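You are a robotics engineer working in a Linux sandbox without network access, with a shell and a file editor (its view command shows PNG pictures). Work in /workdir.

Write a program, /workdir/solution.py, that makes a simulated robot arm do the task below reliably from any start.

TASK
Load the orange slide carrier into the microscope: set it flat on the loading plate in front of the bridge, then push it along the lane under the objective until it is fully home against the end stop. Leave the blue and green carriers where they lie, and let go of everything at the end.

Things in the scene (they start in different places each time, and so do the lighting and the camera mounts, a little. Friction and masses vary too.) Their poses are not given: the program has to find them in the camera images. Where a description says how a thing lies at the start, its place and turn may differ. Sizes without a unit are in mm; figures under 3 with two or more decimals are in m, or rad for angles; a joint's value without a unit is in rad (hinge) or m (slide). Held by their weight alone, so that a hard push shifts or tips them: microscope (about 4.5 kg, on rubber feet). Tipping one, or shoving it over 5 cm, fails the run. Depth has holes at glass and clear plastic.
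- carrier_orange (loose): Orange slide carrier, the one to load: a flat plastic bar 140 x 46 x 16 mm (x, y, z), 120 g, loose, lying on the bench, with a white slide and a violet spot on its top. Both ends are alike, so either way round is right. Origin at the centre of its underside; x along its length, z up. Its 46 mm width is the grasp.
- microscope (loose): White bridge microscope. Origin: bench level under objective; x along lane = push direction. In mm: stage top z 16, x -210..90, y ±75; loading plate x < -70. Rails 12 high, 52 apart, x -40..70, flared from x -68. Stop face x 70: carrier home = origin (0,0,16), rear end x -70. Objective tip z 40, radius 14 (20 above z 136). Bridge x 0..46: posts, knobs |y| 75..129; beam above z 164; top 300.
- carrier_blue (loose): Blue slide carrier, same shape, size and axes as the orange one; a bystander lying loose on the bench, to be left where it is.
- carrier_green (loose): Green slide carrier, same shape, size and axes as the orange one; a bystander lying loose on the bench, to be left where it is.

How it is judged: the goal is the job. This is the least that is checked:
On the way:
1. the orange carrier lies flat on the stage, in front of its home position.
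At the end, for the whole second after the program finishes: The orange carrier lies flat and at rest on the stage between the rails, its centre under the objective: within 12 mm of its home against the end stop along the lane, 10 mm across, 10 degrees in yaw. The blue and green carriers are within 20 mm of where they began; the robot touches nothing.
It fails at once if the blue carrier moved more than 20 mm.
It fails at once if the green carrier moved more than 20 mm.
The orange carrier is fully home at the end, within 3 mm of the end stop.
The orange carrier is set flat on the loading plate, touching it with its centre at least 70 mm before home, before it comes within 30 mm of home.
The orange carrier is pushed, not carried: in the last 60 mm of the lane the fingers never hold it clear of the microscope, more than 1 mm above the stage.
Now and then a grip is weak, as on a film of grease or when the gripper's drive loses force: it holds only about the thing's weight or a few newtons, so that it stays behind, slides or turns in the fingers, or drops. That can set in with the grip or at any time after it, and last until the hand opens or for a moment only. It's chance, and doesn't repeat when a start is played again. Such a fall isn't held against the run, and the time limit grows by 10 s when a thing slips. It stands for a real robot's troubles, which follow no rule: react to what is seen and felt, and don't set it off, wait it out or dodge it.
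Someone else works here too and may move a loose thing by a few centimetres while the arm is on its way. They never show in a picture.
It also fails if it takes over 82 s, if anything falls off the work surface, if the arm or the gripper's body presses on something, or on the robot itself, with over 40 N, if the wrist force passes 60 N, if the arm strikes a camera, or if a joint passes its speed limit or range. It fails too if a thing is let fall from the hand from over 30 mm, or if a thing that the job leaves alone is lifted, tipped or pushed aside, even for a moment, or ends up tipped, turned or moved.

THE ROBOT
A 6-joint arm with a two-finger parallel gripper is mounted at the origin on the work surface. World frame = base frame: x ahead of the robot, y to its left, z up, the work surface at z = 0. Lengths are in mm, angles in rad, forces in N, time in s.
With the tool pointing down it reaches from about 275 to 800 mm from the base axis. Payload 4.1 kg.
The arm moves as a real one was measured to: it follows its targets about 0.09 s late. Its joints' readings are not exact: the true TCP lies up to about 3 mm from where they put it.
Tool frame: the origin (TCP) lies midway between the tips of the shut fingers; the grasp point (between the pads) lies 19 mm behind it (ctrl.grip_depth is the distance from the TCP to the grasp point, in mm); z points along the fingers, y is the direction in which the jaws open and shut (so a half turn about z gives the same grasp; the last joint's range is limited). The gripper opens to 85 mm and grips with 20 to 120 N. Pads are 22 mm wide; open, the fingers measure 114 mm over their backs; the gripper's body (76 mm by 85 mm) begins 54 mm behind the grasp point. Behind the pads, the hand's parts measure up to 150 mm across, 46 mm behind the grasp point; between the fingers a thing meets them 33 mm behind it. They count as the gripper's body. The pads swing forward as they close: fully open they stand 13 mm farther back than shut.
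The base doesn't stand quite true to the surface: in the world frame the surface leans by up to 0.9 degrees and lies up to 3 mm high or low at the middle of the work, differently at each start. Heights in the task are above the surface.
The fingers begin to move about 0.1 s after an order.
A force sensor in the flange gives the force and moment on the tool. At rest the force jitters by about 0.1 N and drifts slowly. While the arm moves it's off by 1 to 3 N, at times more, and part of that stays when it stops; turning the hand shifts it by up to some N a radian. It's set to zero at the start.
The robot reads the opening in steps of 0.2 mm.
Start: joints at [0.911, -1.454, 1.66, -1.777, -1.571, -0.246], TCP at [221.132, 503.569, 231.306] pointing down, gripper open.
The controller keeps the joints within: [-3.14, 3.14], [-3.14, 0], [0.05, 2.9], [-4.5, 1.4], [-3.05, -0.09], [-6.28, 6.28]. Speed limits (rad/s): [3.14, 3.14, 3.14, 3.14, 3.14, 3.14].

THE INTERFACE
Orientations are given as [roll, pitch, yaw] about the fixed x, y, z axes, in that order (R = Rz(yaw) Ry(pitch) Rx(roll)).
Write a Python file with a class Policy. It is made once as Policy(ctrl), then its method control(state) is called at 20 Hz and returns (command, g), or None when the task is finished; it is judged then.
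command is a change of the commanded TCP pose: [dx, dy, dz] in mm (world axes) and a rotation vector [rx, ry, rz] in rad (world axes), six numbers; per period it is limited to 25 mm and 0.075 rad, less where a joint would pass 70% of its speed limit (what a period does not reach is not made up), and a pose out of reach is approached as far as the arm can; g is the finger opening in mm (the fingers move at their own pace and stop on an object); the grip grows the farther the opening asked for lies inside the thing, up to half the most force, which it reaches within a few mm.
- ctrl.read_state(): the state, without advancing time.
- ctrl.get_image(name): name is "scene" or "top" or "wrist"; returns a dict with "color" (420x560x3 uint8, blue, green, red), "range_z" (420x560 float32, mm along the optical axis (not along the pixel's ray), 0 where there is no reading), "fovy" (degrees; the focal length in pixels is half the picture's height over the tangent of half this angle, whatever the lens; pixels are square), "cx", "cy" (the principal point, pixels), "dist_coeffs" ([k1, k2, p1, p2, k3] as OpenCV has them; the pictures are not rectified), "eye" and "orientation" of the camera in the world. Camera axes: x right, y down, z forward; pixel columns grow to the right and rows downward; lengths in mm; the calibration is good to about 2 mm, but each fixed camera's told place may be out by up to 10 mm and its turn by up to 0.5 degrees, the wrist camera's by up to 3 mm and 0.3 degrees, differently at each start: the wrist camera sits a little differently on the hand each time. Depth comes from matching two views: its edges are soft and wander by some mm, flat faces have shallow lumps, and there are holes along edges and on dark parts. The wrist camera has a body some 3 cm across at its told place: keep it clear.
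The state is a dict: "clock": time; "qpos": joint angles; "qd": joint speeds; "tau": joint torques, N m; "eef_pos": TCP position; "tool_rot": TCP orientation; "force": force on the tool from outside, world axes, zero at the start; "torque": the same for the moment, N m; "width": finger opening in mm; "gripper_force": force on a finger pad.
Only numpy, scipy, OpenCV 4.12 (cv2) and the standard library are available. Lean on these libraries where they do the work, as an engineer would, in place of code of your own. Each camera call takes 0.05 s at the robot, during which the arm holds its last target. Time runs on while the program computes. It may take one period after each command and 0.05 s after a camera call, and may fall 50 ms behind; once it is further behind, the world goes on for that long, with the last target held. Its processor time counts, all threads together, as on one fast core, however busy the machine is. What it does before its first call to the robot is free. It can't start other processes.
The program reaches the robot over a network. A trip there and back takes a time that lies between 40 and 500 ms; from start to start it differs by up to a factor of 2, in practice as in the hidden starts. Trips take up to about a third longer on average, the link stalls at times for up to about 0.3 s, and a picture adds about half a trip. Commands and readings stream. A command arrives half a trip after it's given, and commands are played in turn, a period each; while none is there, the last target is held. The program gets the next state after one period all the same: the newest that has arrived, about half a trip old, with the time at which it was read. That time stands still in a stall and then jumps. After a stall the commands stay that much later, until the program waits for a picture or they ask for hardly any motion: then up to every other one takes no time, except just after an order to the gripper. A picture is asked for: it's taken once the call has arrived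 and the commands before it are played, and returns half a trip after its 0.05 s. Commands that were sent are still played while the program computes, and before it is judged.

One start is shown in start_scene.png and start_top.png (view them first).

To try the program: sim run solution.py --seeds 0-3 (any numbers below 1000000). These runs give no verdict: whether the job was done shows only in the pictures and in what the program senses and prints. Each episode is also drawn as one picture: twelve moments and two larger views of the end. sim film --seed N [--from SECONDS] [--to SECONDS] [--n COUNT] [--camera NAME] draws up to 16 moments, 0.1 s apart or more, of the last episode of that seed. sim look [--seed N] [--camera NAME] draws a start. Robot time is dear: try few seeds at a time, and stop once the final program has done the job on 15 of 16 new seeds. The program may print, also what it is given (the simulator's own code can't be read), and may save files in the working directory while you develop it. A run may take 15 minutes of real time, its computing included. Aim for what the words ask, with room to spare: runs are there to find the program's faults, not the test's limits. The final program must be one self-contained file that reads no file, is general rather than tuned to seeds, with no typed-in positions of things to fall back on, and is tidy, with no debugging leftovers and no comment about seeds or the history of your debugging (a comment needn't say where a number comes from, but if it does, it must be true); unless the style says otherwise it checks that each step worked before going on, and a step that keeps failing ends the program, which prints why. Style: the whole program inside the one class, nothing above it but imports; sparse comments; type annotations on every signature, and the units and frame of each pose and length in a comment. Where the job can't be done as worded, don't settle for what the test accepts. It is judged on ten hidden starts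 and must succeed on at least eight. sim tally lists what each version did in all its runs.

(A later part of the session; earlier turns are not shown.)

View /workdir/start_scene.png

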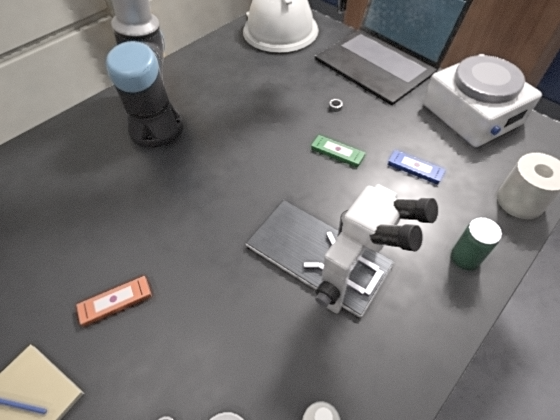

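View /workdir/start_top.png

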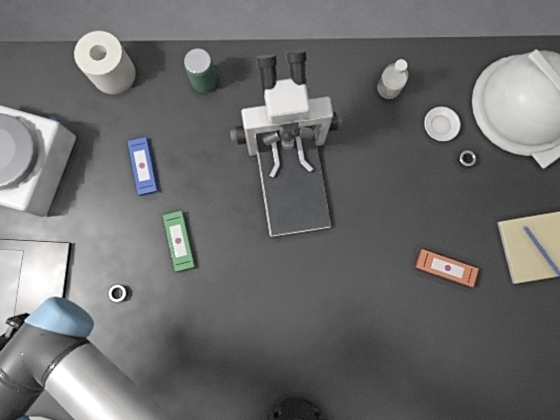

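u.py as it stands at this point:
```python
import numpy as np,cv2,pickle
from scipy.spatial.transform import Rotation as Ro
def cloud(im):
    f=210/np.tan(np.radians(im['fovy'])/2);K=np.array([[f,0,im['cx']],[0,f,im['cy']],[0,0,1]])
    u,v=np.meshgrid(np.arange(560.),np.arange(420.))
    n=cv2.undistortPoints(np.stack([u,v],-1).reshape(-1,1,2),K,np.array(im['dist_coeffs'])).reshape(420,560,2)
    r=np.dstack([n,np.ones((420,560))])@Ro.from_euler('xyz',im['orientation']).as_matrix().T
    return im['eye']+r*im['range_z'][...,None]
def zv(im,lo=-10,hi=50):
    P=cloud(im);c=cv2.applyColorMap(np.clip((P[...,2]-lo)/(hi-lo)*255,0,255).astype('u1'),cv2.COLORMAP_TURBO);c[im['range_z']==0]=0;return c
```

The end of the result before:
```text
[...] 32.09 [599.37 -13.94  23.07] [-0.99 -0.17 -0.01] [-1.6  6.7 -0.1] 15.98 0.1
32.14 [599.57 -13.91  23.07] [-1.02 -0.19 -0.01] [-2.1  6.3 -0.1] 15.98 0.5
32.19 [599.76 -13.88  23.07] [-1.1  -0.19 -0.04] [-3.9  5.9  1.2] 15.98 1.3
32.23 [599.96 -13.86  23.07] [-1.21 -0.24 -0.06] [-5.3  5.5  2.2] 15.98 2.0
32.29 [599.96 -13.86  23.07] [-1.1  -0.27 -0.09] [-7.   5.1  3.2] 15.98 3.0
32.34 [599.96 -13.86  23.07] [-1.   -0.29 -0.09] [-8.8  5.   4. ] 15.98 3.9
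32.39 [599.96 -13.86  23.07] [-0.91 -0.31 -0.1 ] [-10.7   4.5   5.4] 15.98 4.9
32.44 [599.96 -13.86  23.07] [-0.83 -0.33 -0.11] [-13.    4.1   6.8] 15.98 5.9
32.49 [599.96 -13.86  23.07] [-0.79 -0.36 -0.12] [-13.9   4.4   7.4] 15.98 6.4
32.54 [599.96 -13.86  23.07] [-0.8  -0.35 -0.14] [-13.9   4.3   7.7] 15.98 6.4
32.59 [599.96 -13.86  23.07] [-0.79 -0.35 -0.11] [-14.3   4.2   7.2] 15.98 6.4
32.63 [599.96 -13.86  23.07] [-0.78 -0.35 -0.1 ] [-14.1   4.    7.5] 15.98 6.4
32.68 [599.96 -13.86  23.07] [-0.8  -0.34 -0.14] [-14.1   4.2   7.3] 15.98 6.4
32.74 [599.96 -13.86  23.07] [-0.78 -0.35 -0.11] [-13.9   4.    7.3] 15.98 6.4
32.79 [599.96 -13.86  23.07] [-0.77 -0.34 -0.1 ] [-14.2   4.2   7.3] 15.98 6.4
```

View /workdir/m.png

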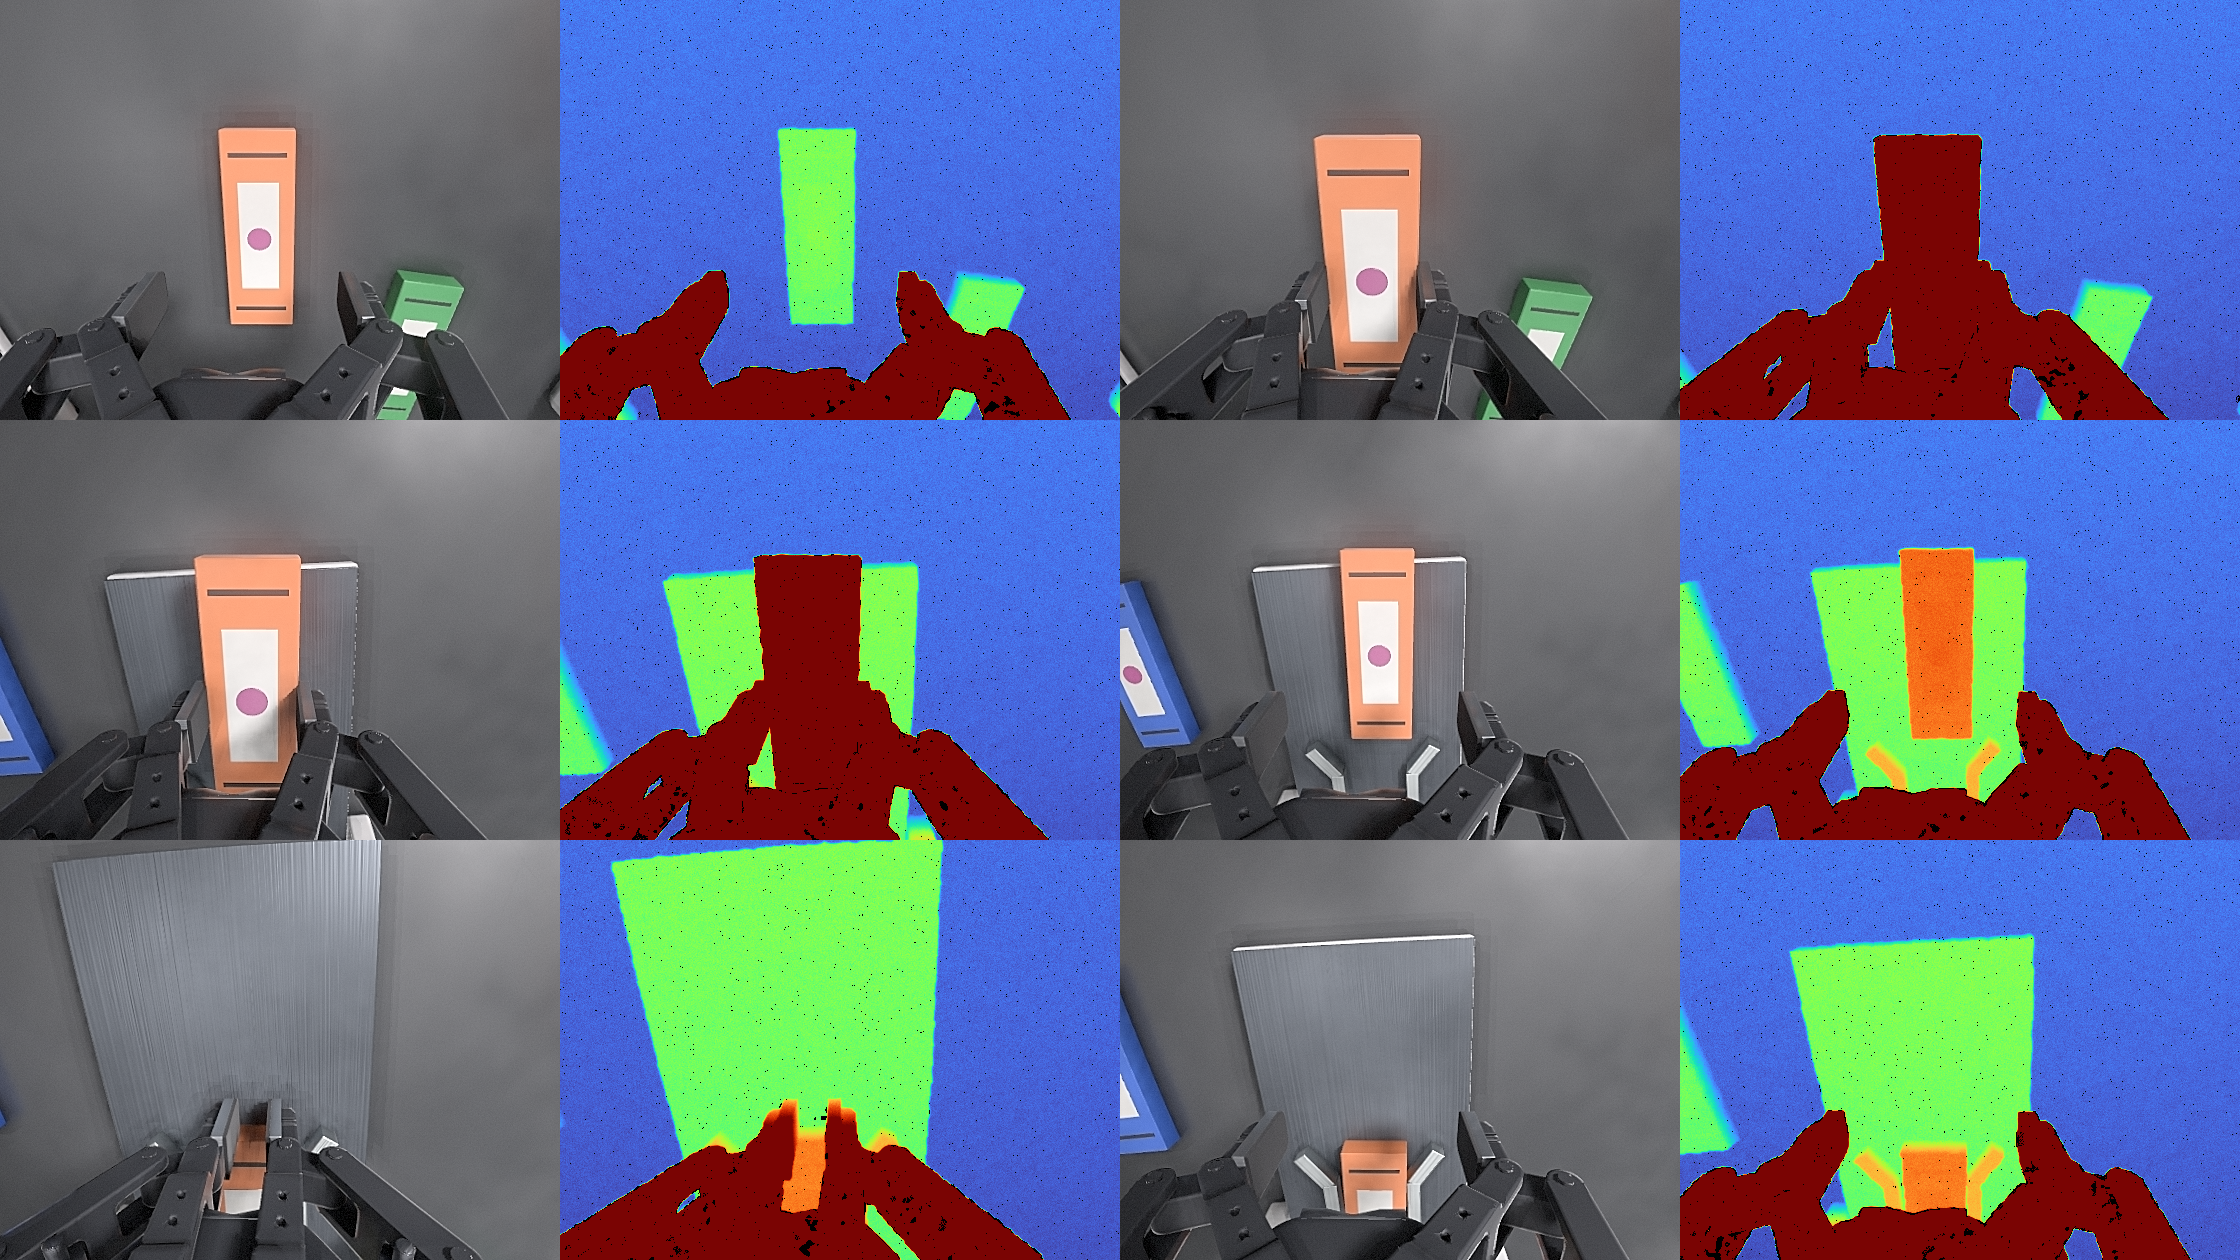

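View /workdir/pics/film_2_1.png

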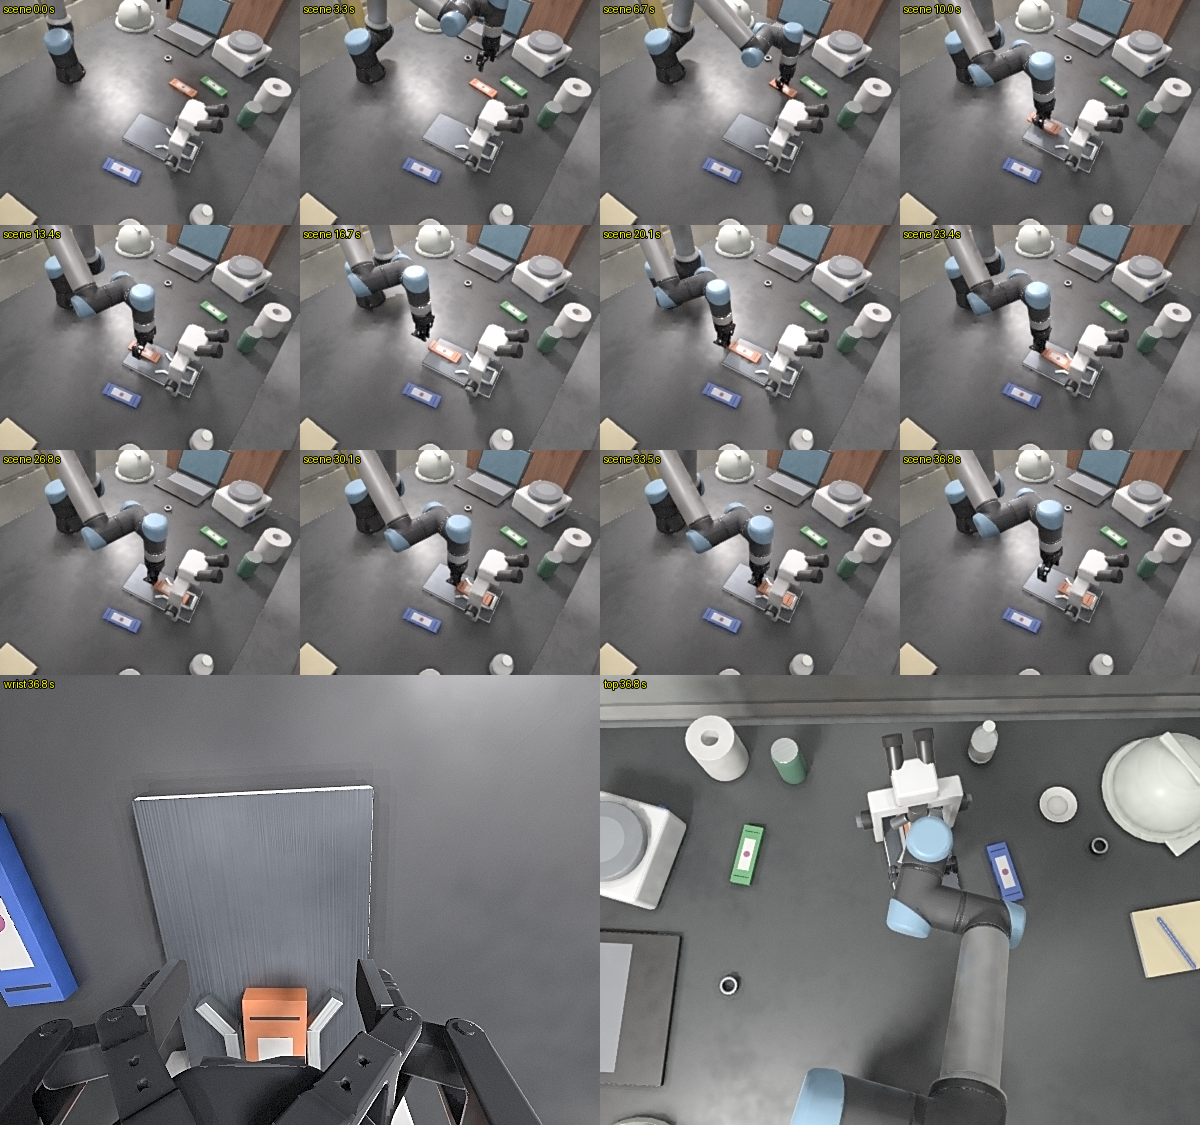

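```bash
cd /workdir; cat > solution.py <<'E'
from types import SimpleNamespace
from typing import Any, Generator

import cv2
import numpy as np
from scipy.optimize import least_squares
from scipy.spatial import cKDTree
from scipy.spatial.transform import Rotation


class Policy:
    """Sets the orange carrier on the loading plate and pushes it home.

    Lengths are in mm, angles in rad, forces in N, times in s. A pose is a 4x4
    matrix, in the world frame unless its comment names another. The frames:
      bench:   on the work surface, z along its normal; heights are its z
      scope:   on the bench under the objective, x along the lane, z up
      carrier: centre of the underside, x along the length, z up
      hand:    at the TCP, x away from the wrist camera, z up the fingers
    """

    Steps = Generator[np.ndarray, None, Any]

    PERIOD = 0.05  # s
    ROUNDS = 8
    HAND_IN_TOOL = np.diag([-1.0, 1.0, -1.0])

    LENGTH, WIDTH, THICK = 140.0, 46.0, 16.0  # mm, carrier x, y, z
    STAGE_TOP, STAGE_REAR, STAGE_SIDE = 16.0, -210.0, 75.0  # mm, scope z, x, |y|
    BRIDGE = np.array([[-20.0, -129.0], [140.0, 129.0]])  # mm, scope xy corners
    SEAT_X = -140.0  # mm, scope x of the carrier's centre on the plate
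    HAND_MAX_X = -100.0  # mm, scope x up to which the open hand clears the bridge
    HOME_GAP = 2.0  # mm, scope x

    OPEN, APPROACH, EMPTY, SQUEEZE, PUSHER = 85.0, 70.0, 41.0, 38.0, 16.0  # mm, openings
    PAD_HALF = 11.0  # mm, hand x
    GRASP_Z = 3.5  # mm, carrier z of the TCP
    CARRY_Z = 38.0  # mm, TCP height
    PUSH_Z = 23.0  # mm, TCP height
    CONTACT = 5.0  # N

    def __init__(self, ctrl: Any) -> None:
        self.ctrl = ctrl
        self.rng = np.random.default_rng(0)
        self.lenses: dict[str, np.ndarray] = {}
        self.state = ctrl.read_state()
        self.target = self._hand()  # commanded hand pose, world
        self.park = self.target[:3, 3].copy()  # mm, world
        self.opening = self.OPEN  # mm
        self.bench = np.zeros(3)  # world plane z = a x + b y + c, mm
        self.scope = np.eye(4)  # world
        self.carrier = np.eye(4)  # world
        self.held: np.ndarray | None = None  # carrier pose in the hand frame
        self.bystanders = cKDTree(np.empty((0, 2)))  # mm, world xy
        self.steps = self._run()

    def control(self, state: dict) -> tuple[np.ndarray, float] | None:
        self.state = state
        try:
            return next(self.steps), self.opening
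        except StopIteration:
            print("Done: the orange carrier is home.")
        except RuntimeError as why:
            print(f"Stopped: {why}.")
        return None

    # The job

    def _run(self) -> Steps:
        self._survey()
        trouble = ""
        for _ in range(self.ROUNDS):
            view = yield from self._inspect()
            if view is None:
                trouble = "the wrist camera does not find the whole orange carrier"
            elif not self._in_lane():
                trouble = (yield from self._pick(view)) or (yield from self._load())
            elif self._in_scope(self.carrier)[0] < -self.HOME_GAP:
                trouble = yield from self._push()
            else:
                return
            if trouble:
                print(f"At {self.state['clock']:.1f} s {trouble}; looking again.")
        raise RuntimeError(f"not home after {self.ROUNDS} rounds: {trouble or 'it does not stay in place'}")

    def _survey(self) -> None:
        """Finds everything roughly with a fixed camera."""
        for camera in ("top", "scene"):
            view = self._view(camera)
            scope, carrier = self._search_scope(view), self._find_carrier(view)
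            if scope is not None and carrier is not None:
                self.scope, self.carrier = scope, carrier.pose
                hue, saturation, _ = cv2.split(view.hsv)
                others = (hue > 45) & (hue < 125) & (saturation > 70) & (abs(view.height - self.THICK) < 8)
                self.bystanders = cKDTree(view.points[others][::4, :2])
                return
        raise RuntimeError("the fixed cameras do not show the microscope and the orange carrier")

    def _inspect(self) -> Steps:
        """Measures the carrier, and the stage if near, from above; returns the view or None."""
        yield from self._set_fingers(self.OPEN)
        x, y, _ = self._in_scope(self.carrier)  # mm, scope
        at_stage = x > self.STAGE_REAR - 30 and abs(y) < self.STAGE_SIDE + 30
        if at_stage:
            goal = self.scope @ self._shift(min(x, self.HAND_MAX_X - 20), 0, 75)  # world
        else:
            goal = self._outward(self.carrier[:2, 3], 120)  # world
        if self.target[2, 3] < goal[2, 3] - 20:
            yield from self._move(self._raised(goal[2, 3] - self.target[2, 3]), 150)
        yield from self._travel(goal)
        view = yield from self._look()
        seen = self._find_carrier(view)
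        if seen is None:
            yield from self._travel(self._outward(self.park[:2], self.park[2]))
            yield from self._settle()
            self._survey()
            return None
        self.carrier = seen.pose
        if at_stage:
            view = yield from self._locate_stage(view)
        if not (seen.whole or self._in_lane()):
            return None
        if not seen.face_up:
            raise RuntimeError("the orange carrier does not lie slide up")
        return view

    def _locate_stage(self, view: SimpleNamespace) -> Steps:
        """Updates the scope pose, rising for a wider view if need be; returns the view used."""
        for _ in range(3):
            scope = self._fit_stage(view)  # world
            if scope is not None:
                self.scope = scope
                return view
            yield from self._move(self._raised(30), 100)
            view = yield from self._look()
        raise RuntimeError("the wrist camera does not find the loading plate")

    def _pick(self, view: SimpleNamespace) -> Steps:
        """Grips the carrier; returns what went wrong, if anything."""
        grasp = self._choose_grasp(view)  # world
        self.opening = self.APPROACH
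        for _ in range(3):
            yield from self._move(grasp @ self._shift(0, 0, 32), 150)
            view = yield from self._look()
            seen = self._find_carrier(view)
            if seen is None:
                return "the carrier is no longer under the hand"
            moved = np.linalg.norm(seen.pose[:3, 3] - self.carrier[:3, 3])  # mm
            self.carrier = seen.pose
            if not seen.whole and moved >= 4:
                return "the carrier has been moved"
            grasp = self._choose_grasp(view)
            if moved < 4:
                break
        else:
            return "the carrier keeps moving"
        yield from self._move(grasp @ self._shift(0, 0, 14), 100)
        if (yield from self._feel(grasp, 15)):
            return "the fingers met something on the way down"
        yield from self._set_fingers(self.WIDTH + 5)
        # The pads swing forward as they close, so a fast squeeze would knock on the bench.
        yield from self._ease_fingers(self.SQUEEZE)
        for _ in range(20):
            yield np.zeros(6)
            if self.state["gripper_force"] > 40 and self.EMPTY < self.state["width"] < self.WIDTH + 3:
                self.held = np.linalg.inv(grasp) @ self.carrier
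                return ""
        yield from self._set_fingers(self.APPROACH)
        return "the grip did not take hold"

    def _load(self) -> Steps:
        """Carries the carrier to the plate and lets go; returns what went wrong, if anything."""
        height = self._height(self.target[:3, 3])  # mm
        lifted = self._raised(max(self.CARRY_Z - height, 20))  # world
        # Coming in from behind keeps the hand away from the bridge.
        entry = self.scope @ self._shift(self.STAGE_REAR - 90, 0, self.CARRY_Z)  # world
        over_plate = self.scope @ self._shift(self.SEAT_X - 25, 0, self.CARRY_Z)  # world
        in_line = abs(self._in_scope(self.target)[1]) < 40
        for goal in (lifted, over_plate) if in_line else (lifted, entry, over_plate):
            yield from self._travel(goal)
            if not self._dropped():
                view = yield from self._look()
            trouble = "the carrier slipped out of the fingers" if self._dropped() else self._check_hold(view)
            if trouble:
                yield from self._set_down()
                return trouble
        yield from self._locate_stage(view)
        above_seat = self.scope @ self._shift(self.SEAT_X, 0, self.STAGE_TOP + 16)  # world
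        yield from self._move(above_seat @ np.linalg.inv(self.held), 100)
        yield from self._set_down()
        return ""

    def _check_hold(self, view: SimpleNamespace) -> str:
        """Measures the carrier in the hand; returns what is wrong, if anything."""
        seen = self._find_carrier(view)
        if seen is None:
            return "the carrier is not seen in the hand"
        self.held = np.linalg.inv(self.target) @ seen.pose
        x, _, z = self.held[:3, 3]  # mm, hand
        if self.held[2, 2] < np.cos(0.09) or abs(x) > 35 or z < -13:
            return "the carrier shifted in the fingers"
        return ""

    def _set_down(self) -> Steps:
        """Lowers the carrier, if still held, onto what is below and lets go."""
        if not self._dropped():
            self.carrier = self.target @ self.held
            corners = [self.carrier @ (x * self.LENGTH / 2, y * self.WIDTH / 2, 0, 1)
                       for x in (-1, 1) for y in (-1, 1)]  # mm, world
            lowest = self._height(np.array(corners)).min()  # mm
            x, y, _ = self._in_scope(self.carrier)  # mm, scope
            floor = self.STAGE_TOP if x > self.STAGE_REAR and abs(y) < self.STAGE_SIDE else 0.0  # mm, height
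            bottom = self._raised(min(floor - lowest, 0) - 2.5)  # world
            yield from self._move(self._raised(min(self.STAGE_TOP + 8 - lowest, 0)), 60)
            if not self._dropped():
                yield from self._feel(bottom, 4)
        if self._dropped():
            self.carrier = self._outward(self.state["eef_pos"][:2], 0)
        else:
            self.carrier = self.target @ self.held
            yield from self._ease_fingers(self.WIDTH + 2)
        self.held = None
        yield from self._set_fingers(self.APPROACH)

    def _push(self) -> Steps:
        """Pushes the rear end to the stop with both fingertips; returns what went wrong, if anything."""
        home = -self.LENGTH / 2 - self.PAD_HALF  # mm, scope x of the TCP
        behind = self._in_scope(self.carrier)[0] + home - 10  # mm, scope x of the TCP
        self.opening = self.PUSHER
        yield from self._move(self.scope @ self._shift(behind, 0, self.PUSH_Z + 30), 200)
        yield from self._set_fingers(self.PUSHER)
        yield from self._move(self.scope @ self._shift(behind, 0, self.PUSH_Z + 12), 100)
        if (yield from self._feel(self.scope @ self._shift(behind, 0, self.PUSH_Z), 12)):
            return "the fingers met something behind the carrier"
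        if (yield from self._feel(self.scope @ self._shift(home - 7, 0, self.PUSH_Z), 22)):
            trouble = "the carrier stuck in the lane"
        elif (yield from self._feel(self.scope @ self._shift(home + 7, 0, self.PUSH_Z), 3)):
            trouble = ""
        else:
            trouble = "the end stop was not felt"
        yield from self._move(self.target @ self._shift(-35, 0, 0), 80)
        return trouble

    def _in_lane(self) -> bool:
        pose = np.linalg.inv(self.scope) @ self.carrier  # scope
        _, y, z = pose[:3, 3]  # mm, scope
        end_offset = abs(y) + abs(pose[1, 0]) * self.LENGTH / 2  # mm, scope y
        flat = pose[2, 2] > np.cos(0.04) and abs(z - self.STAGE_TOP) < 3
        return bool(flat and end_offset < 7 and pose[0, 3] > self.SEAT_X - 20)

    def _dropped(self) -> bool:
        return self.held is not None and self.state["width"] < self.EMPTY

    def _choose_grasp(self, view: SimpleNamespace) -> np.ndarray:
        """Returns the hand pose (world) nearest the carrier's middle that leaves the fingers room."""
        if self.carrier[2, 2] < np.cos(0.55):
            raise RuntimeError("the orange carrier leans too steeply to be grasped")
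        x, y, z = self._local(self.carrier, view.points).transpose(2, 0, 1)  # mm, carrier
        hand = self._grown(view.valid & (z > self.THICK + 12), 9)
        beside = view.valid & ~hand & (abs(y) > self.WIDTH / 2 + 7) & (abs(y) < self.APPROACH / 2 + 11)
        for along in (0, -15, 15, -30, 30):  # mm, carrier x
            under = z[beside & (abs(x - along) < self.PAD_HALF + 3)]  # mm, carrier z
            tip = max(self.GRASP_Z, np.percentile(under, 97) if under.size else 0)  # mm, carrier z
            grasp = self.carrier @ self._shift(along, 0, tip)
            ahead, across, _ = self._in_scope(grasp)  # mm, scope
            if tip < self.THICK - 7 and (ahead < self.HAND_MAX_X or abs(across) > self.BRIDGE[1, 1]):
                return grasp
        raise RuntimeError("there is no room for the fingers beside the orange carrier")

    # Motion

    def _step(self, pose: np.ndarray) -> np.ndarray:
        """Returns the command that takes the target to a hand pose (world)."""
        turn = Rotation.from_matrix(pose[:3, :3] @ self.target[:3, :3].T).as_rotvec()
        command = np.r_[pose[:3, 3] - self.target[:3, 3], turn]
        self.target = pose
        return command

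    def _move(self, goal: np.ndarray, speed: float, bend: np.ndarray | float = 0.0) -> Steps:
        """Moves to a hand pose (world) at up to speed (mm/s), bowed by bend (mm, world); stops on a drop."""
        start = self.target
        way = goal[:3, 3] - start[:3, 3]  # mm, world
        turn = Rotation.from_matrix(goal[:3, :3] @ start[:3, :3].T).as_rotvec()
        length = np.linalg.norm(way) + np.linalg.norm(bend)  # mm
        angle = np.linalg.norm(turn)
        duration = max(1.5 * length / speed, np.sqrt(length / 130), 1.3 * angle, np.sqrt(angle))
        for t in np.linspace(0, 1, int(duration / self.PERIOD) + 2)[1:]:
            if self._dropped():
                return
            s = t * t * (3 - 2 * t)
            yield self._step(self._pose(Rotation.from_rotvec(s * turn).as_matrix() @ start[:3, :3],
                                        start[:3, 3] + s * way + 4 * s * (1 - s) * bend))

    def _travel(self, goal: np.ndarray) -> Steps:
        """Moves to a hand pose (world) on the arc that best avoids the bridge, base and other carriers."""
        ends = np.array([self.target[:3, 3], goal[:3, 3]])  # mm, world
        bends = np.mgrid[-200:201:20, -200:201:20, 0:1].reshape(3, -1).T  # mm, world
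        if np.linalg.norm(ends[1, :2] - ends[0, :2]) < 60:
            bends = np.zeros((1, 3))
        s = np.linspace(0, 1, 21)[:, None]
        paths = ends[0] + s * (ends[1] - ends[0]) + 4 * s * (1 - s) * bends[:, None]  # mm, world
        local = self._local(self.scope, paths)[..., :2]  # mm, scope
        to_bridge = np.linalg.norm(local - np.clip(local, *self.BRIDGE), axis=-1)  # mm
        reach = np.linalg.norm(paths[..., :2], axis=-1)  # mm, from the base axis
        risk = (np.maximum(130 - to_bridge, 0) + np.maximum(320 - reach, 0)
                + np.maximum(reach - reach[0, [0, -1]].max(), 0))
        if self.held is not None:
            risk += 0.1 * np.maximum(85 - self.bystanders.query(paths[..., :2])[0], 0)
        cost = (np.linalg.norm(np.diff(paths, axis=1), axis=-1) * (1 + risk[:, 1:] + risk[:, :-1])).sum(axis=1)
        yield from self._move(goal, 300 if self.held is None else 220, bends[cost.argmin()])

    def _feel(self, goal: np.ndarray, speed: float) -> Steps:
        """Creeps straight to a hand pose's place (world) at speed (mm/s); returns True on contact."""
        yield from self._settle()
        zero = self.state["force"]
        way = goal[:3, 3] - self.target[:3, 3]  # mm, world
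        left = np.linalg.norm(way)  # mm
        way = way / max(left, 1e-9)
        for _ in range(int(3 * left / speed / self.PERIOD) + 40):
            if left <= 0 or (zero - self.state["force"]) @ way > self.CONTACT:
                yield from self._settle()
                touching = (zero - self.state["force"]) @ way > self.CONTACT
                if touching or left <= 0:
                    return bool(touching)
            # Bounding the lead over the readings bounds the force when the link is slow.
            lead = (self.target[:3, 3] - self.state["eef_pos"]) @ way  # mm
            stride = min(left, speed * self.PERIOD) if lead < 0.5 + 0.3 * speed else 0.0  # mm
            left -= stride
            yield self._step(self._shift(*(stride * way)) @ self.target)
        raise RuntimeError("the arm does not follow its commands")

    def _settle(self) -> Steps:
        for tick in range(50):
            yield np.zeros(6)
            error = np.linalg.norm(self.state["eef_pos"] - self.target[:3, 3])  # mm
            if tick >= 2 and error < 1.5 and np.abs(self.state["qd"]).max() < 0.01:
                return
        self.target = self._hand()

    def _set_fingers(self, opening: float) -> Steps:
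        """Brings the empty fingers to an opening (mm)."""
        self.opening = opening
        for _ in range(40):
            if abs(self.state["width"] - opening) < 3:
                return
            yield np.zeros(6)

    def _ease_fingers(self, opening: float) -> Steps:
        """Changes the opening (mm) slowly."""
        while self.opening != opening:
            self.opening += float(np.clip(opening - self.opening, -1, 1))
            yield np.zeros(6)

    # Vision

    def _look(self) -> Steps:
        yield from self._settle()
        return self._view("wrist")

    def _view(self, camera: str) -> SimpleNamespace:
        """Takes a picture, refits the bench; per pixel: points (mm, world), rays (world), height (mm)."""
        image = self.ctrl.get_image(camera)
        self.state = self.ctrl.read_state()
        depth = image["range_z"]  # mm, camera z
        if camera not in self.lenses:
            rows, cols = depth.shape
            focal = rows / 2 / np.tan(np.radians(image["fovy"]) / 2)
            matrix = np.array([[focal, 0, image["cx"]], [0, focal, image["cy"]], [0, 0, 1]])
            pixels = np.dstack(np.meshgrid(np.arange(float(cols)), np.arange(float(rows))))
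            ideal = cv2.undistortPoints(pixels.reshape(-1, 1, 2), matrix, np.asarray(image["dist_coeffs"]))
            self.lenses[camera] = np.dstack([ideal.reshape(rows, cols, 2), np.ones((rows, cols))])
        rays = self.lenses[camera] @ Rotation.from_euler("xyz", image["orientation"]).as_matrix().T
        points = image["eye"] + rays * depth[..., None]
        valid = depth > 0
        low = points[valid & (abs(points[..., 2]) < 30)]
        if len(low) > 1000:
            self.bench = self._fit_plane(low, 4.0 if camera != "wrist" else 2.0, lowest=True)
        return SimpleNamespace(points=points, rays=rays, valid=valid,
                               height=np.where(valid, self._height(points), np.nan),
                               hsv=cv2.cvtColor(image["color"], cv2.COLOR_BGR2HSV))

    def _fit_plane(self, points: np.ndarray, band: float, lowest: bool = False) -> np.ndarray:
        """Returns the plane z = a x + b y + c that holds most points (mm, world) within band (mm)."""
        points = points[self.rng.integers(len(points), size=3000)]
        design = np.c_[points[:, :2], np.ones(len(points))]
        trios = self.rng.integers(len(points), size=(120, 3))
        planes = (np.linalg.pinv(design[trios]) @ points[trios, 2:])[..., 0]
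        above = points[:, 2] - planes @ design.T  # mm, world z
        score = (abs(above) < band).sum(axis=1) - 3 * lowest * (above < -2 * band).sum(axis=1)
        plane = planes[score.argmax()]
        for _ in range(3):
            near = abs(points[:, 2] - design @ plane) < band
            plane = np.linalg.lstsq(design[near], points[near, 2], rcond=None)[0]
        return plane

    def _find_carrier(self, view: SimpleNamespace) -> SimpleNamespace | None:
        """Finds the orange carrier's pose (world); if part is hidden, from its end on the camera's side."""
        hue, saturation, value = cv2.split(view.hsv)
        orange = (hue > 2) & (hue < 17) & (saturation > 50) & (value > 50)
        mask = (orange & (view.height > 3) & (view.height < 150)).astype(np.uint8)
        mask = cv2.morphologyEx(mask, cv2.MORPH_CLOSE, np.ones((3, 3), np.uint8))
        mask = cv2.morphologyEx(mask, cv2.MORPH_OPEN, np.ones((3, 3), np.uint8))
        _, labels, stats, _ = cv2.connectedComponentsWithStats(self._grown(mask, 5).astype(np.uint8))
        if len(stats) < 2:
            return None
        blob = (labels == 1 + stats[1:, cv2.CC_STAT_AREA].argmax()) & (mask > 0) & view.valid
        if blob.sum() < 150:
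            return None
        points = view.points[blob]  # mm, world
        hull = cv2.fillConvexPoly(np.zeros_like(mask), cv2.convexHull(cv2.findNonZero(blob.astype(np.uint8))), 1)
        face = (cv2.erode(hull, np.ones((5, 5), np.uint8)) > 0) & view.valid
        if face.sum() < 50:
            return None
        plane = self._fit_plane(view.points[face], 1.5)
        top = self._on_plane(plane, points[:, :2].mean(axis=0), self._heading(self.target))  # world
        local = self._local(top, points)  # mm, top face
        local = local[abs(local[:, 2]) < 2.5, :2].astype(np.float32)
        if len(local) < 100:
            return None
        centre, size, degrees = cv2.minAreaRect(local)
        # A stub shorter than the carrier is wide is taken to lie along the hand.
        yaw = np.radians(degrees + 90 * (size[0] < size[1]))
        length, width = max(size), min(size)  # mm
        if length < self.WIDTH + 8 and abs(np.cos(yaw)) < 0.7:
            yaw, length, width = yaw + np.pi / 2, width, length
        yaw = (yaw + np.pi / 2) % np.pi - np.pi / 2
        whole = abs(length - self.LENGTH) < 5 and abs(width - self.WIDTH) < 6
        hidden = 0.0 if whole else self.LENGTH - length  # mm
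        pose = (top @ self._pose(Rotation.from_euler("z", yaw).as_matrix(), np.r_[centre, 0])
                @ self._shift(hidden / 2, 0, -self.THICK))
        return SimpleNamespace(pose=pose, whole=whole, face_up=orange[face].mean() < 0.9 or not whole)

    def _search_scope(self, view: SimpleNamespace) -> np.ndarray | None:
        """Finds the scope pose (world) roughly: a plate with bench around it and a tall beam ahead."""
        cell, corner, cells = 6.0, np.array([0.0, -600.0]), 200  # mm, world xy grid
        index = np.round((view.points[..., :2] - corner) / cell).astype(int)
        inside = ((index >= 0) & (index < cells)).all(axis=-1)
        level, tall = np.zeros((2, cells, cells), np.float32)
        level[tuple(index[inside & (abs(view.height) < 6)].T)] = -1
        level[tuple(index[inside & (abs(view.height - self.STAGE_TOP) < 6)].T)] = 1
        tall[tuple(index[inside & (view.height > 170) & (view.height < 280)].T)] = 1
        u, v = np.mgrid[-45:46, -45:46] * cell  # mm, world xy from the scope origin
        best, found = 0.55, None
        for yaw in np.radians(np.arange(-60, 61, 5)):
            x, y = u * np.cos(yaw) + v * np.sin(yaw), v * np.cos(yaw) - u * np.sin(yaw)  # mm, scope
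            outside = np.maximum(self.STAGE_REAR - x, abs(y) - self.STAGE_SIDE)  # mm
            plate = np.where((x < -75) & (abs(outside) < 25), -np.sign(outside), 0)
            beam = (x > 0) & (x < 46) & (abs(y) < 90)
            score = (0.7 * cv2.filter2D(level, -1, plate / abs(plate).sum(), borderType=cv2.BORDER_CONSTANT)
                     + 0.3 * cv2.filter2D(tall, -1, beam / beam.sum(), borderType=cv2.BORDER_CONSTANT))
            if score.max() > best:
                best = score.max()
                place = corner + cell * np.array(np.unravel_index(score.argmax(), score.shape))  # mm, world
                found = self._on_plane(self.bench, place, yaw)
        return found

    def _fit_stage(self, view: SimpleNamespace) -> np.ndarray | None:
        """Refines the scope pose (world) on the loading plate's rear and side edges."""
        height = view.height
        other = (height > self.STAGE_TOP + 7) | ((view.hsv[..., 1] > 90) & (view.hsv[..., 2] > 70))
        edge = ((abs(height - self.STAGE_TOP / 2) < 4) & ~self._grown(other, 11)
                & self._grown(abs(height - self.STAGE_TOP) < 2, 21) & self._grown(abs(height) < 2, 21))
        if edge.sum() < 100:
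            return None
        points = view.points[edge][:, :2]  # mm, world
        # Where the plate hides its own side, an edge pixel lies this far beyond the rim.
        overshoot = view.rays[edge][:, :2] * ((height[edge] - self.STAGE_TOP) / view.rays[edge][:, 2])[:, None]

        def beyond(place: np.ndarray) -> np.ndarray:
            """Distances (mm) outside the three edges, for a scope at world x, y (mm) and yaw."""
            c, s = np.cos(place[2]), np.sin(place[2])
            normals = np.array([[-c, -s], [-s, c], [s, -c]]).T
            return ((points - place[:2]) @ normals - np.maximum(overshoot @ normals, 0)
                    - (-self.STAGE_REAR, self.STAGE_SIDE, self.STAGE_SIDE))

        def misfit(place: np.ndarray) -> np.ndarray:
            return beyond(place).max(axis=1)

        place = np.r_[self.scope[:2, 3], self._heading(self.scope)]  # mm, mm, rad; world
        for scale in (25.0, 6.0, 1.5):  # mm
            place = least_squares(misfit, place, loss="cauchy", f_scale=scale, x_scale=(1, 1, 0.005)).x
        support = (abs(beyond(place)) < 2.5).sum(axis=0)
        if support.min() < 20 or support.sum() < 0.6 * len(points):
            return None
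        return self._on_plane(self.bench, place[:2], place[2])

    @staticmethod
    def _grown(mask: np.ndarray, pixels: int) -> np.ndarray:
        return cv2.dilate(mask.astype(np.uint8), np.ones((pixels, pixels), np.uint8)) > 0

    # Geometry

    def _hand(self) -> np.ndarray:
        """The measured hand pose (world)."""
        tool = Rotation.from_euler("xyz", self.state["tool_rot"]).as_matrix()
        return self._pose(tool @ self.HAND_IN_TOOL, self.state["eef_pos"])

    def _height(self, points: np.ndarray) -> np.ndarray:
        """Heights (mm) above the bench of points (mm, world)."""
        return points[..., 2] - points[..., :2] @ self.bench[:2] - self.bench[2]

    def _in_scope(self, pose: np.ndarray) -> np.ndarray:
        """The place (mm, scope) of a pose (world)."""
        return self._local(self.scope, pose[:3, 3])

    def _raised(self, rise: float) -> np.ndarray:
        """The target (world) raised by rise (mm, world z)."""
        return self._shift(0, 0, rise) @ self.target

    def _outward(self, place: np.ndarray, height: float) -> np.ndarray:
        """The pose (world) at a height (mm) over a place (mm, world xy), x pointing away from the base."""
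        return self._on_plane(self.bench, place, np.arctan2(place[1], place[0])) @ self._shift(0, 0, height)

    @classmethod
    def _on_plane(cls, plane: np.ndarray, place: np.ndarray, yaw: float) -> np.ndarray:
        """The pose (world) lying on a plane at a place (mm, world xy) and yaw."""
        ahead = np.array([np.cos(yaw), np.sin(yaw)])
        x, z = np.r_[ahead, plane[:2] @ ahead], np.r_[-plane[:2], 1]
        axes = np.c_[x, np.cross(z, x), z]
        return cls._pose(axes / np.linalg.norm(axes, axis=0), np.r_[place, plane[:2] @ place + plane[2]])

    @classmethod
    def _shift(cls, x: float, y: float, z: float) -> np.ndarray:
        """A translation (mm) in the frame of the pose it follows."""
        return cls._pose(np.eye(3), np.array([x, y, z]))

    @staticmethod
    def _pose(axes: np.ndarray, place: np.ndarray) -> np.ndarray:
        """The pose with these axes and this place (mm), in the frame they are given in."""
        return np.block([[axes, np.reshape(place, (3, 1))], [np.zeros(3), 1.0]])

    @staticmethod
    def _local(pose: np.ndarray, points: np.ndarray) -> np.ndarray:
        """Points (mm, world) in the frame of a pose (world)."""
        return (points - pose[:3, 3]) @ pose[:3, :3]

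    @staticmethod
    def _heading(pose: np.ndarray) -> float:
        """The yaw of a pose's x axis (world)."""
        return float(np.arctan2(pose[1, 0], pose[0, 0]))
E
cat > off.py <<'E'
from u import *
import time
from solution import Policy
np.set_printoptions(precision=2,suppress=True)
o=pickle.load(open('d/p0.pkl','rb'));ims,log=pickle.load(open('d/p1.pkl','rb'))
class C:
    st=o['st'];im=None
    def read_state(s):return s.st
    def get_image(s,n):return s.im if n=='wrist' else o[n]
c=C();p=Policy(c)
def d(T): return None if T is None else (T[:3,3],np.degrees(Ro.from_matrix(T[:3,:3]).as_euler('xyz')))
for n in('scene','top'):
    t=time.time();v=p._view(n);s=p._search_scope(v);k=p._find_carrier(v);print(n,p.bench*[1000,1000,1],d(s),k and (d(k.pose),k.whole),time.time()-t)
p._survey();s0=p.scope
for im in ims:
    c.im=im;c.st=im['st'];t=time.time();v=p._view('wrist');p.target=p._hand();k=p._find_carrier(v);p.scope=s0
    s=p._fit_stage(v)
    print(im['tag'],p.bench*[1000,1000,1],k and (d(k.pose),k.whole,k.face_up),'\n     ',d(s),round(time.time()-t,2))
    if im['tag'] in('plate','placed'):
        bad=0
        for i in range(40):
            r=np.random.uniform(-1,1,3);p.scope=p._on_plane(p.bench,s[:2,3]+45*r[:2],p._heading(s)+.2*r[2]);s2=p._fit_stage(v)
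            if s2 is None or np.linalg.norm(s2[:3,3]-s[:3,3])>1: bad+=1;print(r,d(s2))
        print('bad',bad)
E
python3 off.py
```

```text
scene [-10.74   3.48   5.6 ] (array([684.  , -12.  ,  -1.79]), array([ 0.3 ,  0.57, 10.  ])) ((array([ 589.39, 1226.33,   71.06]), array([ -23.34,   15.84, -179.45])), False) 0.17413115501403809
top [-15.28   6.62   1.1 ] (array([672.  ,   0.  ,  -9.17]), array([ 0.53,  0.8 , 10.  ])) ((array([517.45, 293.73,  -5.4 ]), array([  1.51,  -0.41, 176.75])), True) 0.1528487205505371
high [-8.64  0.44  5.93] ((array([527.94, 281.24,   1.72]), array([-0.07,  0.43, -2.74])), True, np.True_) 
      None 0.06
low [-8.72  0.27  5.77] ((array([527.51, 280.92,   1.47]), array([-0.13,  0.44, -2.8 ])), True, np.True_) 
      None 0.03
grip [-8.73  0.23  5.56] ((array([527.51, 280.55,   1.27]), array([ 0.11,  0.37, -2.61])), False, np.True_) 
      None 0.02
lift [-9.03  0.32  5.91] ((array([527.01, 280.24,  42.72]), array([ 0.14,  0.4 , -2.35])), False, np.True_) 
      None 0.02
plate [-7.41 -0.77  5.24] ((array([532.81, -23.92,  42.74]), array([0.11, 0.38, 8.62])), False, np.True_) 
      (array([683.03,  -6.65,   0.18]), array([ 0.04,  0.43, 10.89])) 0.03
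bad 0
placed [-7.53 -0.81  5.42] ((array([534.19, -24.  ,  17.91]), array([-0.04,  0.42,  8.05])), True, np.True_) 
      (array([683.26,  -7.45,   0.28]), array([ 0.04,  0.43, 10.91])) 0.02
[ 0.92 -0.55  0.96] None
[ 0.83 -0.82  0.82] None
bad 2
behind [-7.86 -0.91  5.83] ((array([526.53, -37.79,  18.3 ]), array([ 0.94,  0.3 , -1.2 ])), False, np.True_) 
      None 0.02
push0 [-7.94 -0.86  5.72] ((array([523.18, -39.23,  18.26]), array([-0.05,  0.08, -0.83])), False, True) 
      None 0.02
push1 [-7.62 -0.76  5.19] ((array([625.19, -23.67,  17.28]), array([ 0.75, -0.13, -1.82])), False, np.True_) 
      (array([683.13,  -6.95,  -0.01]), array([ 0.04,  0.44, 10.85])) 0.03
home [-7.5  -0.39  5.01] ((array([673.79, -16.94,  16.73]), array([-0.02, -0.07, -2.08])), False, np.True_) 
      (array([684.59,  -7.35,  -0.12]), array([ 0.06,  0.43, 10.7 ])) 0.02
end [-7.83 -0.8   5.42] ((array([680.3 ,  -8.13,  16.9 ]), array([ 0.19, -0.05,  7.41])), False, np.True_) 
      (array([683.95,  -9.46,   0.07]), array([ 0.04,  0.45, 10.56])) 0.02
```

```bash
cd /workdir; cat > off2.py <<'E'
exec(open('off.py').read().split("for n in(")[0])
p._survey();s0=p.scope;T=[]
for im in ims:
  if im['tag'] in('placed','end'):
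    c.im=im;c.st=im['st'];v=p._view('wrist');p.target=p._hand();p.scope=s0;s=p._fit_stage(v)
    L=p._local(s,v.points);x,y,z=L.transpose(2,0,1)
    for n,m,q,r in(('rear',(abs(y)<65)&(abs(y)>50),x,np.arange(-216,-203)),('left',(x>-200)&(x<-140),y,np.arange(69,84)),('right',(x>-200)&(x<-140),-y,np.arange(69,84)),('car',abs(y)<15,x,np.arange(-80,-64))):
        print(n,[(int(a),round(float(np.median(z[v.valid&m&(abs(q-a)<.6)&(z<36)])),1)) for a in r])
    f=210/np.tan(np.radians(im['fovy'])/2);K=np.array([[f,0,im['cx']],[0,f,im['cy']],[0,0,1]]);R=Ro.from_euler('xyz',im['orientation']).as_matrix()
    I=cv2.resize(im['color'],None,fx=3,fy=3,interpolation=cv2.INTER_CUBIC)
    for pl in([(-70,75,16),(-210,75,16),(-210,-75,16),(-70,-75,16)],[(0,26,28),(-40,26,28)],[(0,-26,28),(-40,-26,28)],[(-70,-23,32),(-70,23,32)],[(-70,-23,16),(-70,23,16)]):
        W=np.array(pl,float)@s[:3,:3].T+s[:3,3];uv=cv2.projectPoints((W-im['eye'])@R,np.zeros(3),np.zeros(3),K,im['dist_coeffs'])[0].reshape(-1,2)
        cv2.polylines(I,[(uv*3+1).round().astype('i4')],False,(0,255,0),1)
    T.append(I[230:1200,330:1130])
cv2.imwrite('m.png',np.hstack(T))
E
python3 off2.py 2>/dev/null
```

View /workdir/m.png

```text
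rear [(-216, -0.2), (-215, -0.1), (-214, -0.0), (-213, -0.0), (-212, 0.2), (-211, 1.9), (-210, 9.9), (-209, 13.3), (-208, 15.9), (-207, 16.4), (-206, 16.5), (-205, 16.4), (-204, 16.5)]
left [(69, 16.5), (70, 16.6), (71, 16.4), (72, 16.3), (73, 15.5), (74, 12.5), (75, 9.2), (76, 4.6), (77, 2.7), (78, 0.4), (79, 0.1), (80, -0.0), (81, 0.1), (82, 0.0), (83, 0.0)]
right [(69, 16.6), (70, 16.6), (71, 16.5), (72, 16.3), (73, 15.2), (74, 13.9), (75, 12.6), (76, 10.6), (77, 8.5), (78, 7.5), (79, 4.7), (80, 3.4), (81, 2.0), (82, 0.6), (83, 0.1)]
car [(-80, 29.9), (-79, 29.3), (-78, 28.8), (-77, 27.0), (-76, 25.5), (-75, 24.2), (-74, 23.6), (-73, 23.1), (-72, 21.1), (-71, 19.8), (-70, 19.2), (-69, 18.2), (-68, 17.3), (-67, 16.7), (-66, 16.6), (-65, 16.5)]
rear [(-216, 0.1), (-215, -0.1), (-214, 0.1), (-213, -0.0), (-212, 0.0), (-211, 3.3), (-210, 10.7), (-209, 14.3), (-208, 16.5), (-207, 16.6), (-206, 16.6), (-205, 16.6), (-204, 16.6)]
left [(69, 16.5), (70, 16.5), (71, 16.5), (72, 16.4), (73, 16.2), (74, 15.1), (75, 11.9), (76, 8.3), (77, 5.5), (78, 1.7), (79, 0.5), (80, 0.1), (81, 0.1), (82, 0.1), (83, 0.1)]
right [(69, 16.5), (70, 16.4), (71, 16.2), (72, 15.2), (73, 13.8), (74, 12.3), (75, 10.7), (76, 9.2), (77, 7.5), (78, 5.6), (79, 4.2), (80, 2.6), (81, 1.5), (82, 0.3), (83, -0.0)]
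car [(-80, 16.5), (-79, 16.4), (-78, 16.4), (-77, 16.5), (-76, 16.6), (-75, 16.4), (-74, 17.8), (-73, 24.2), (-72, 26.2), (-71, 32.2), (-70, 32.3), (-69, 32.2), (-68, 32.3), (-67, 32.3), (-66, 32.3), (-65, 32.4)]
```

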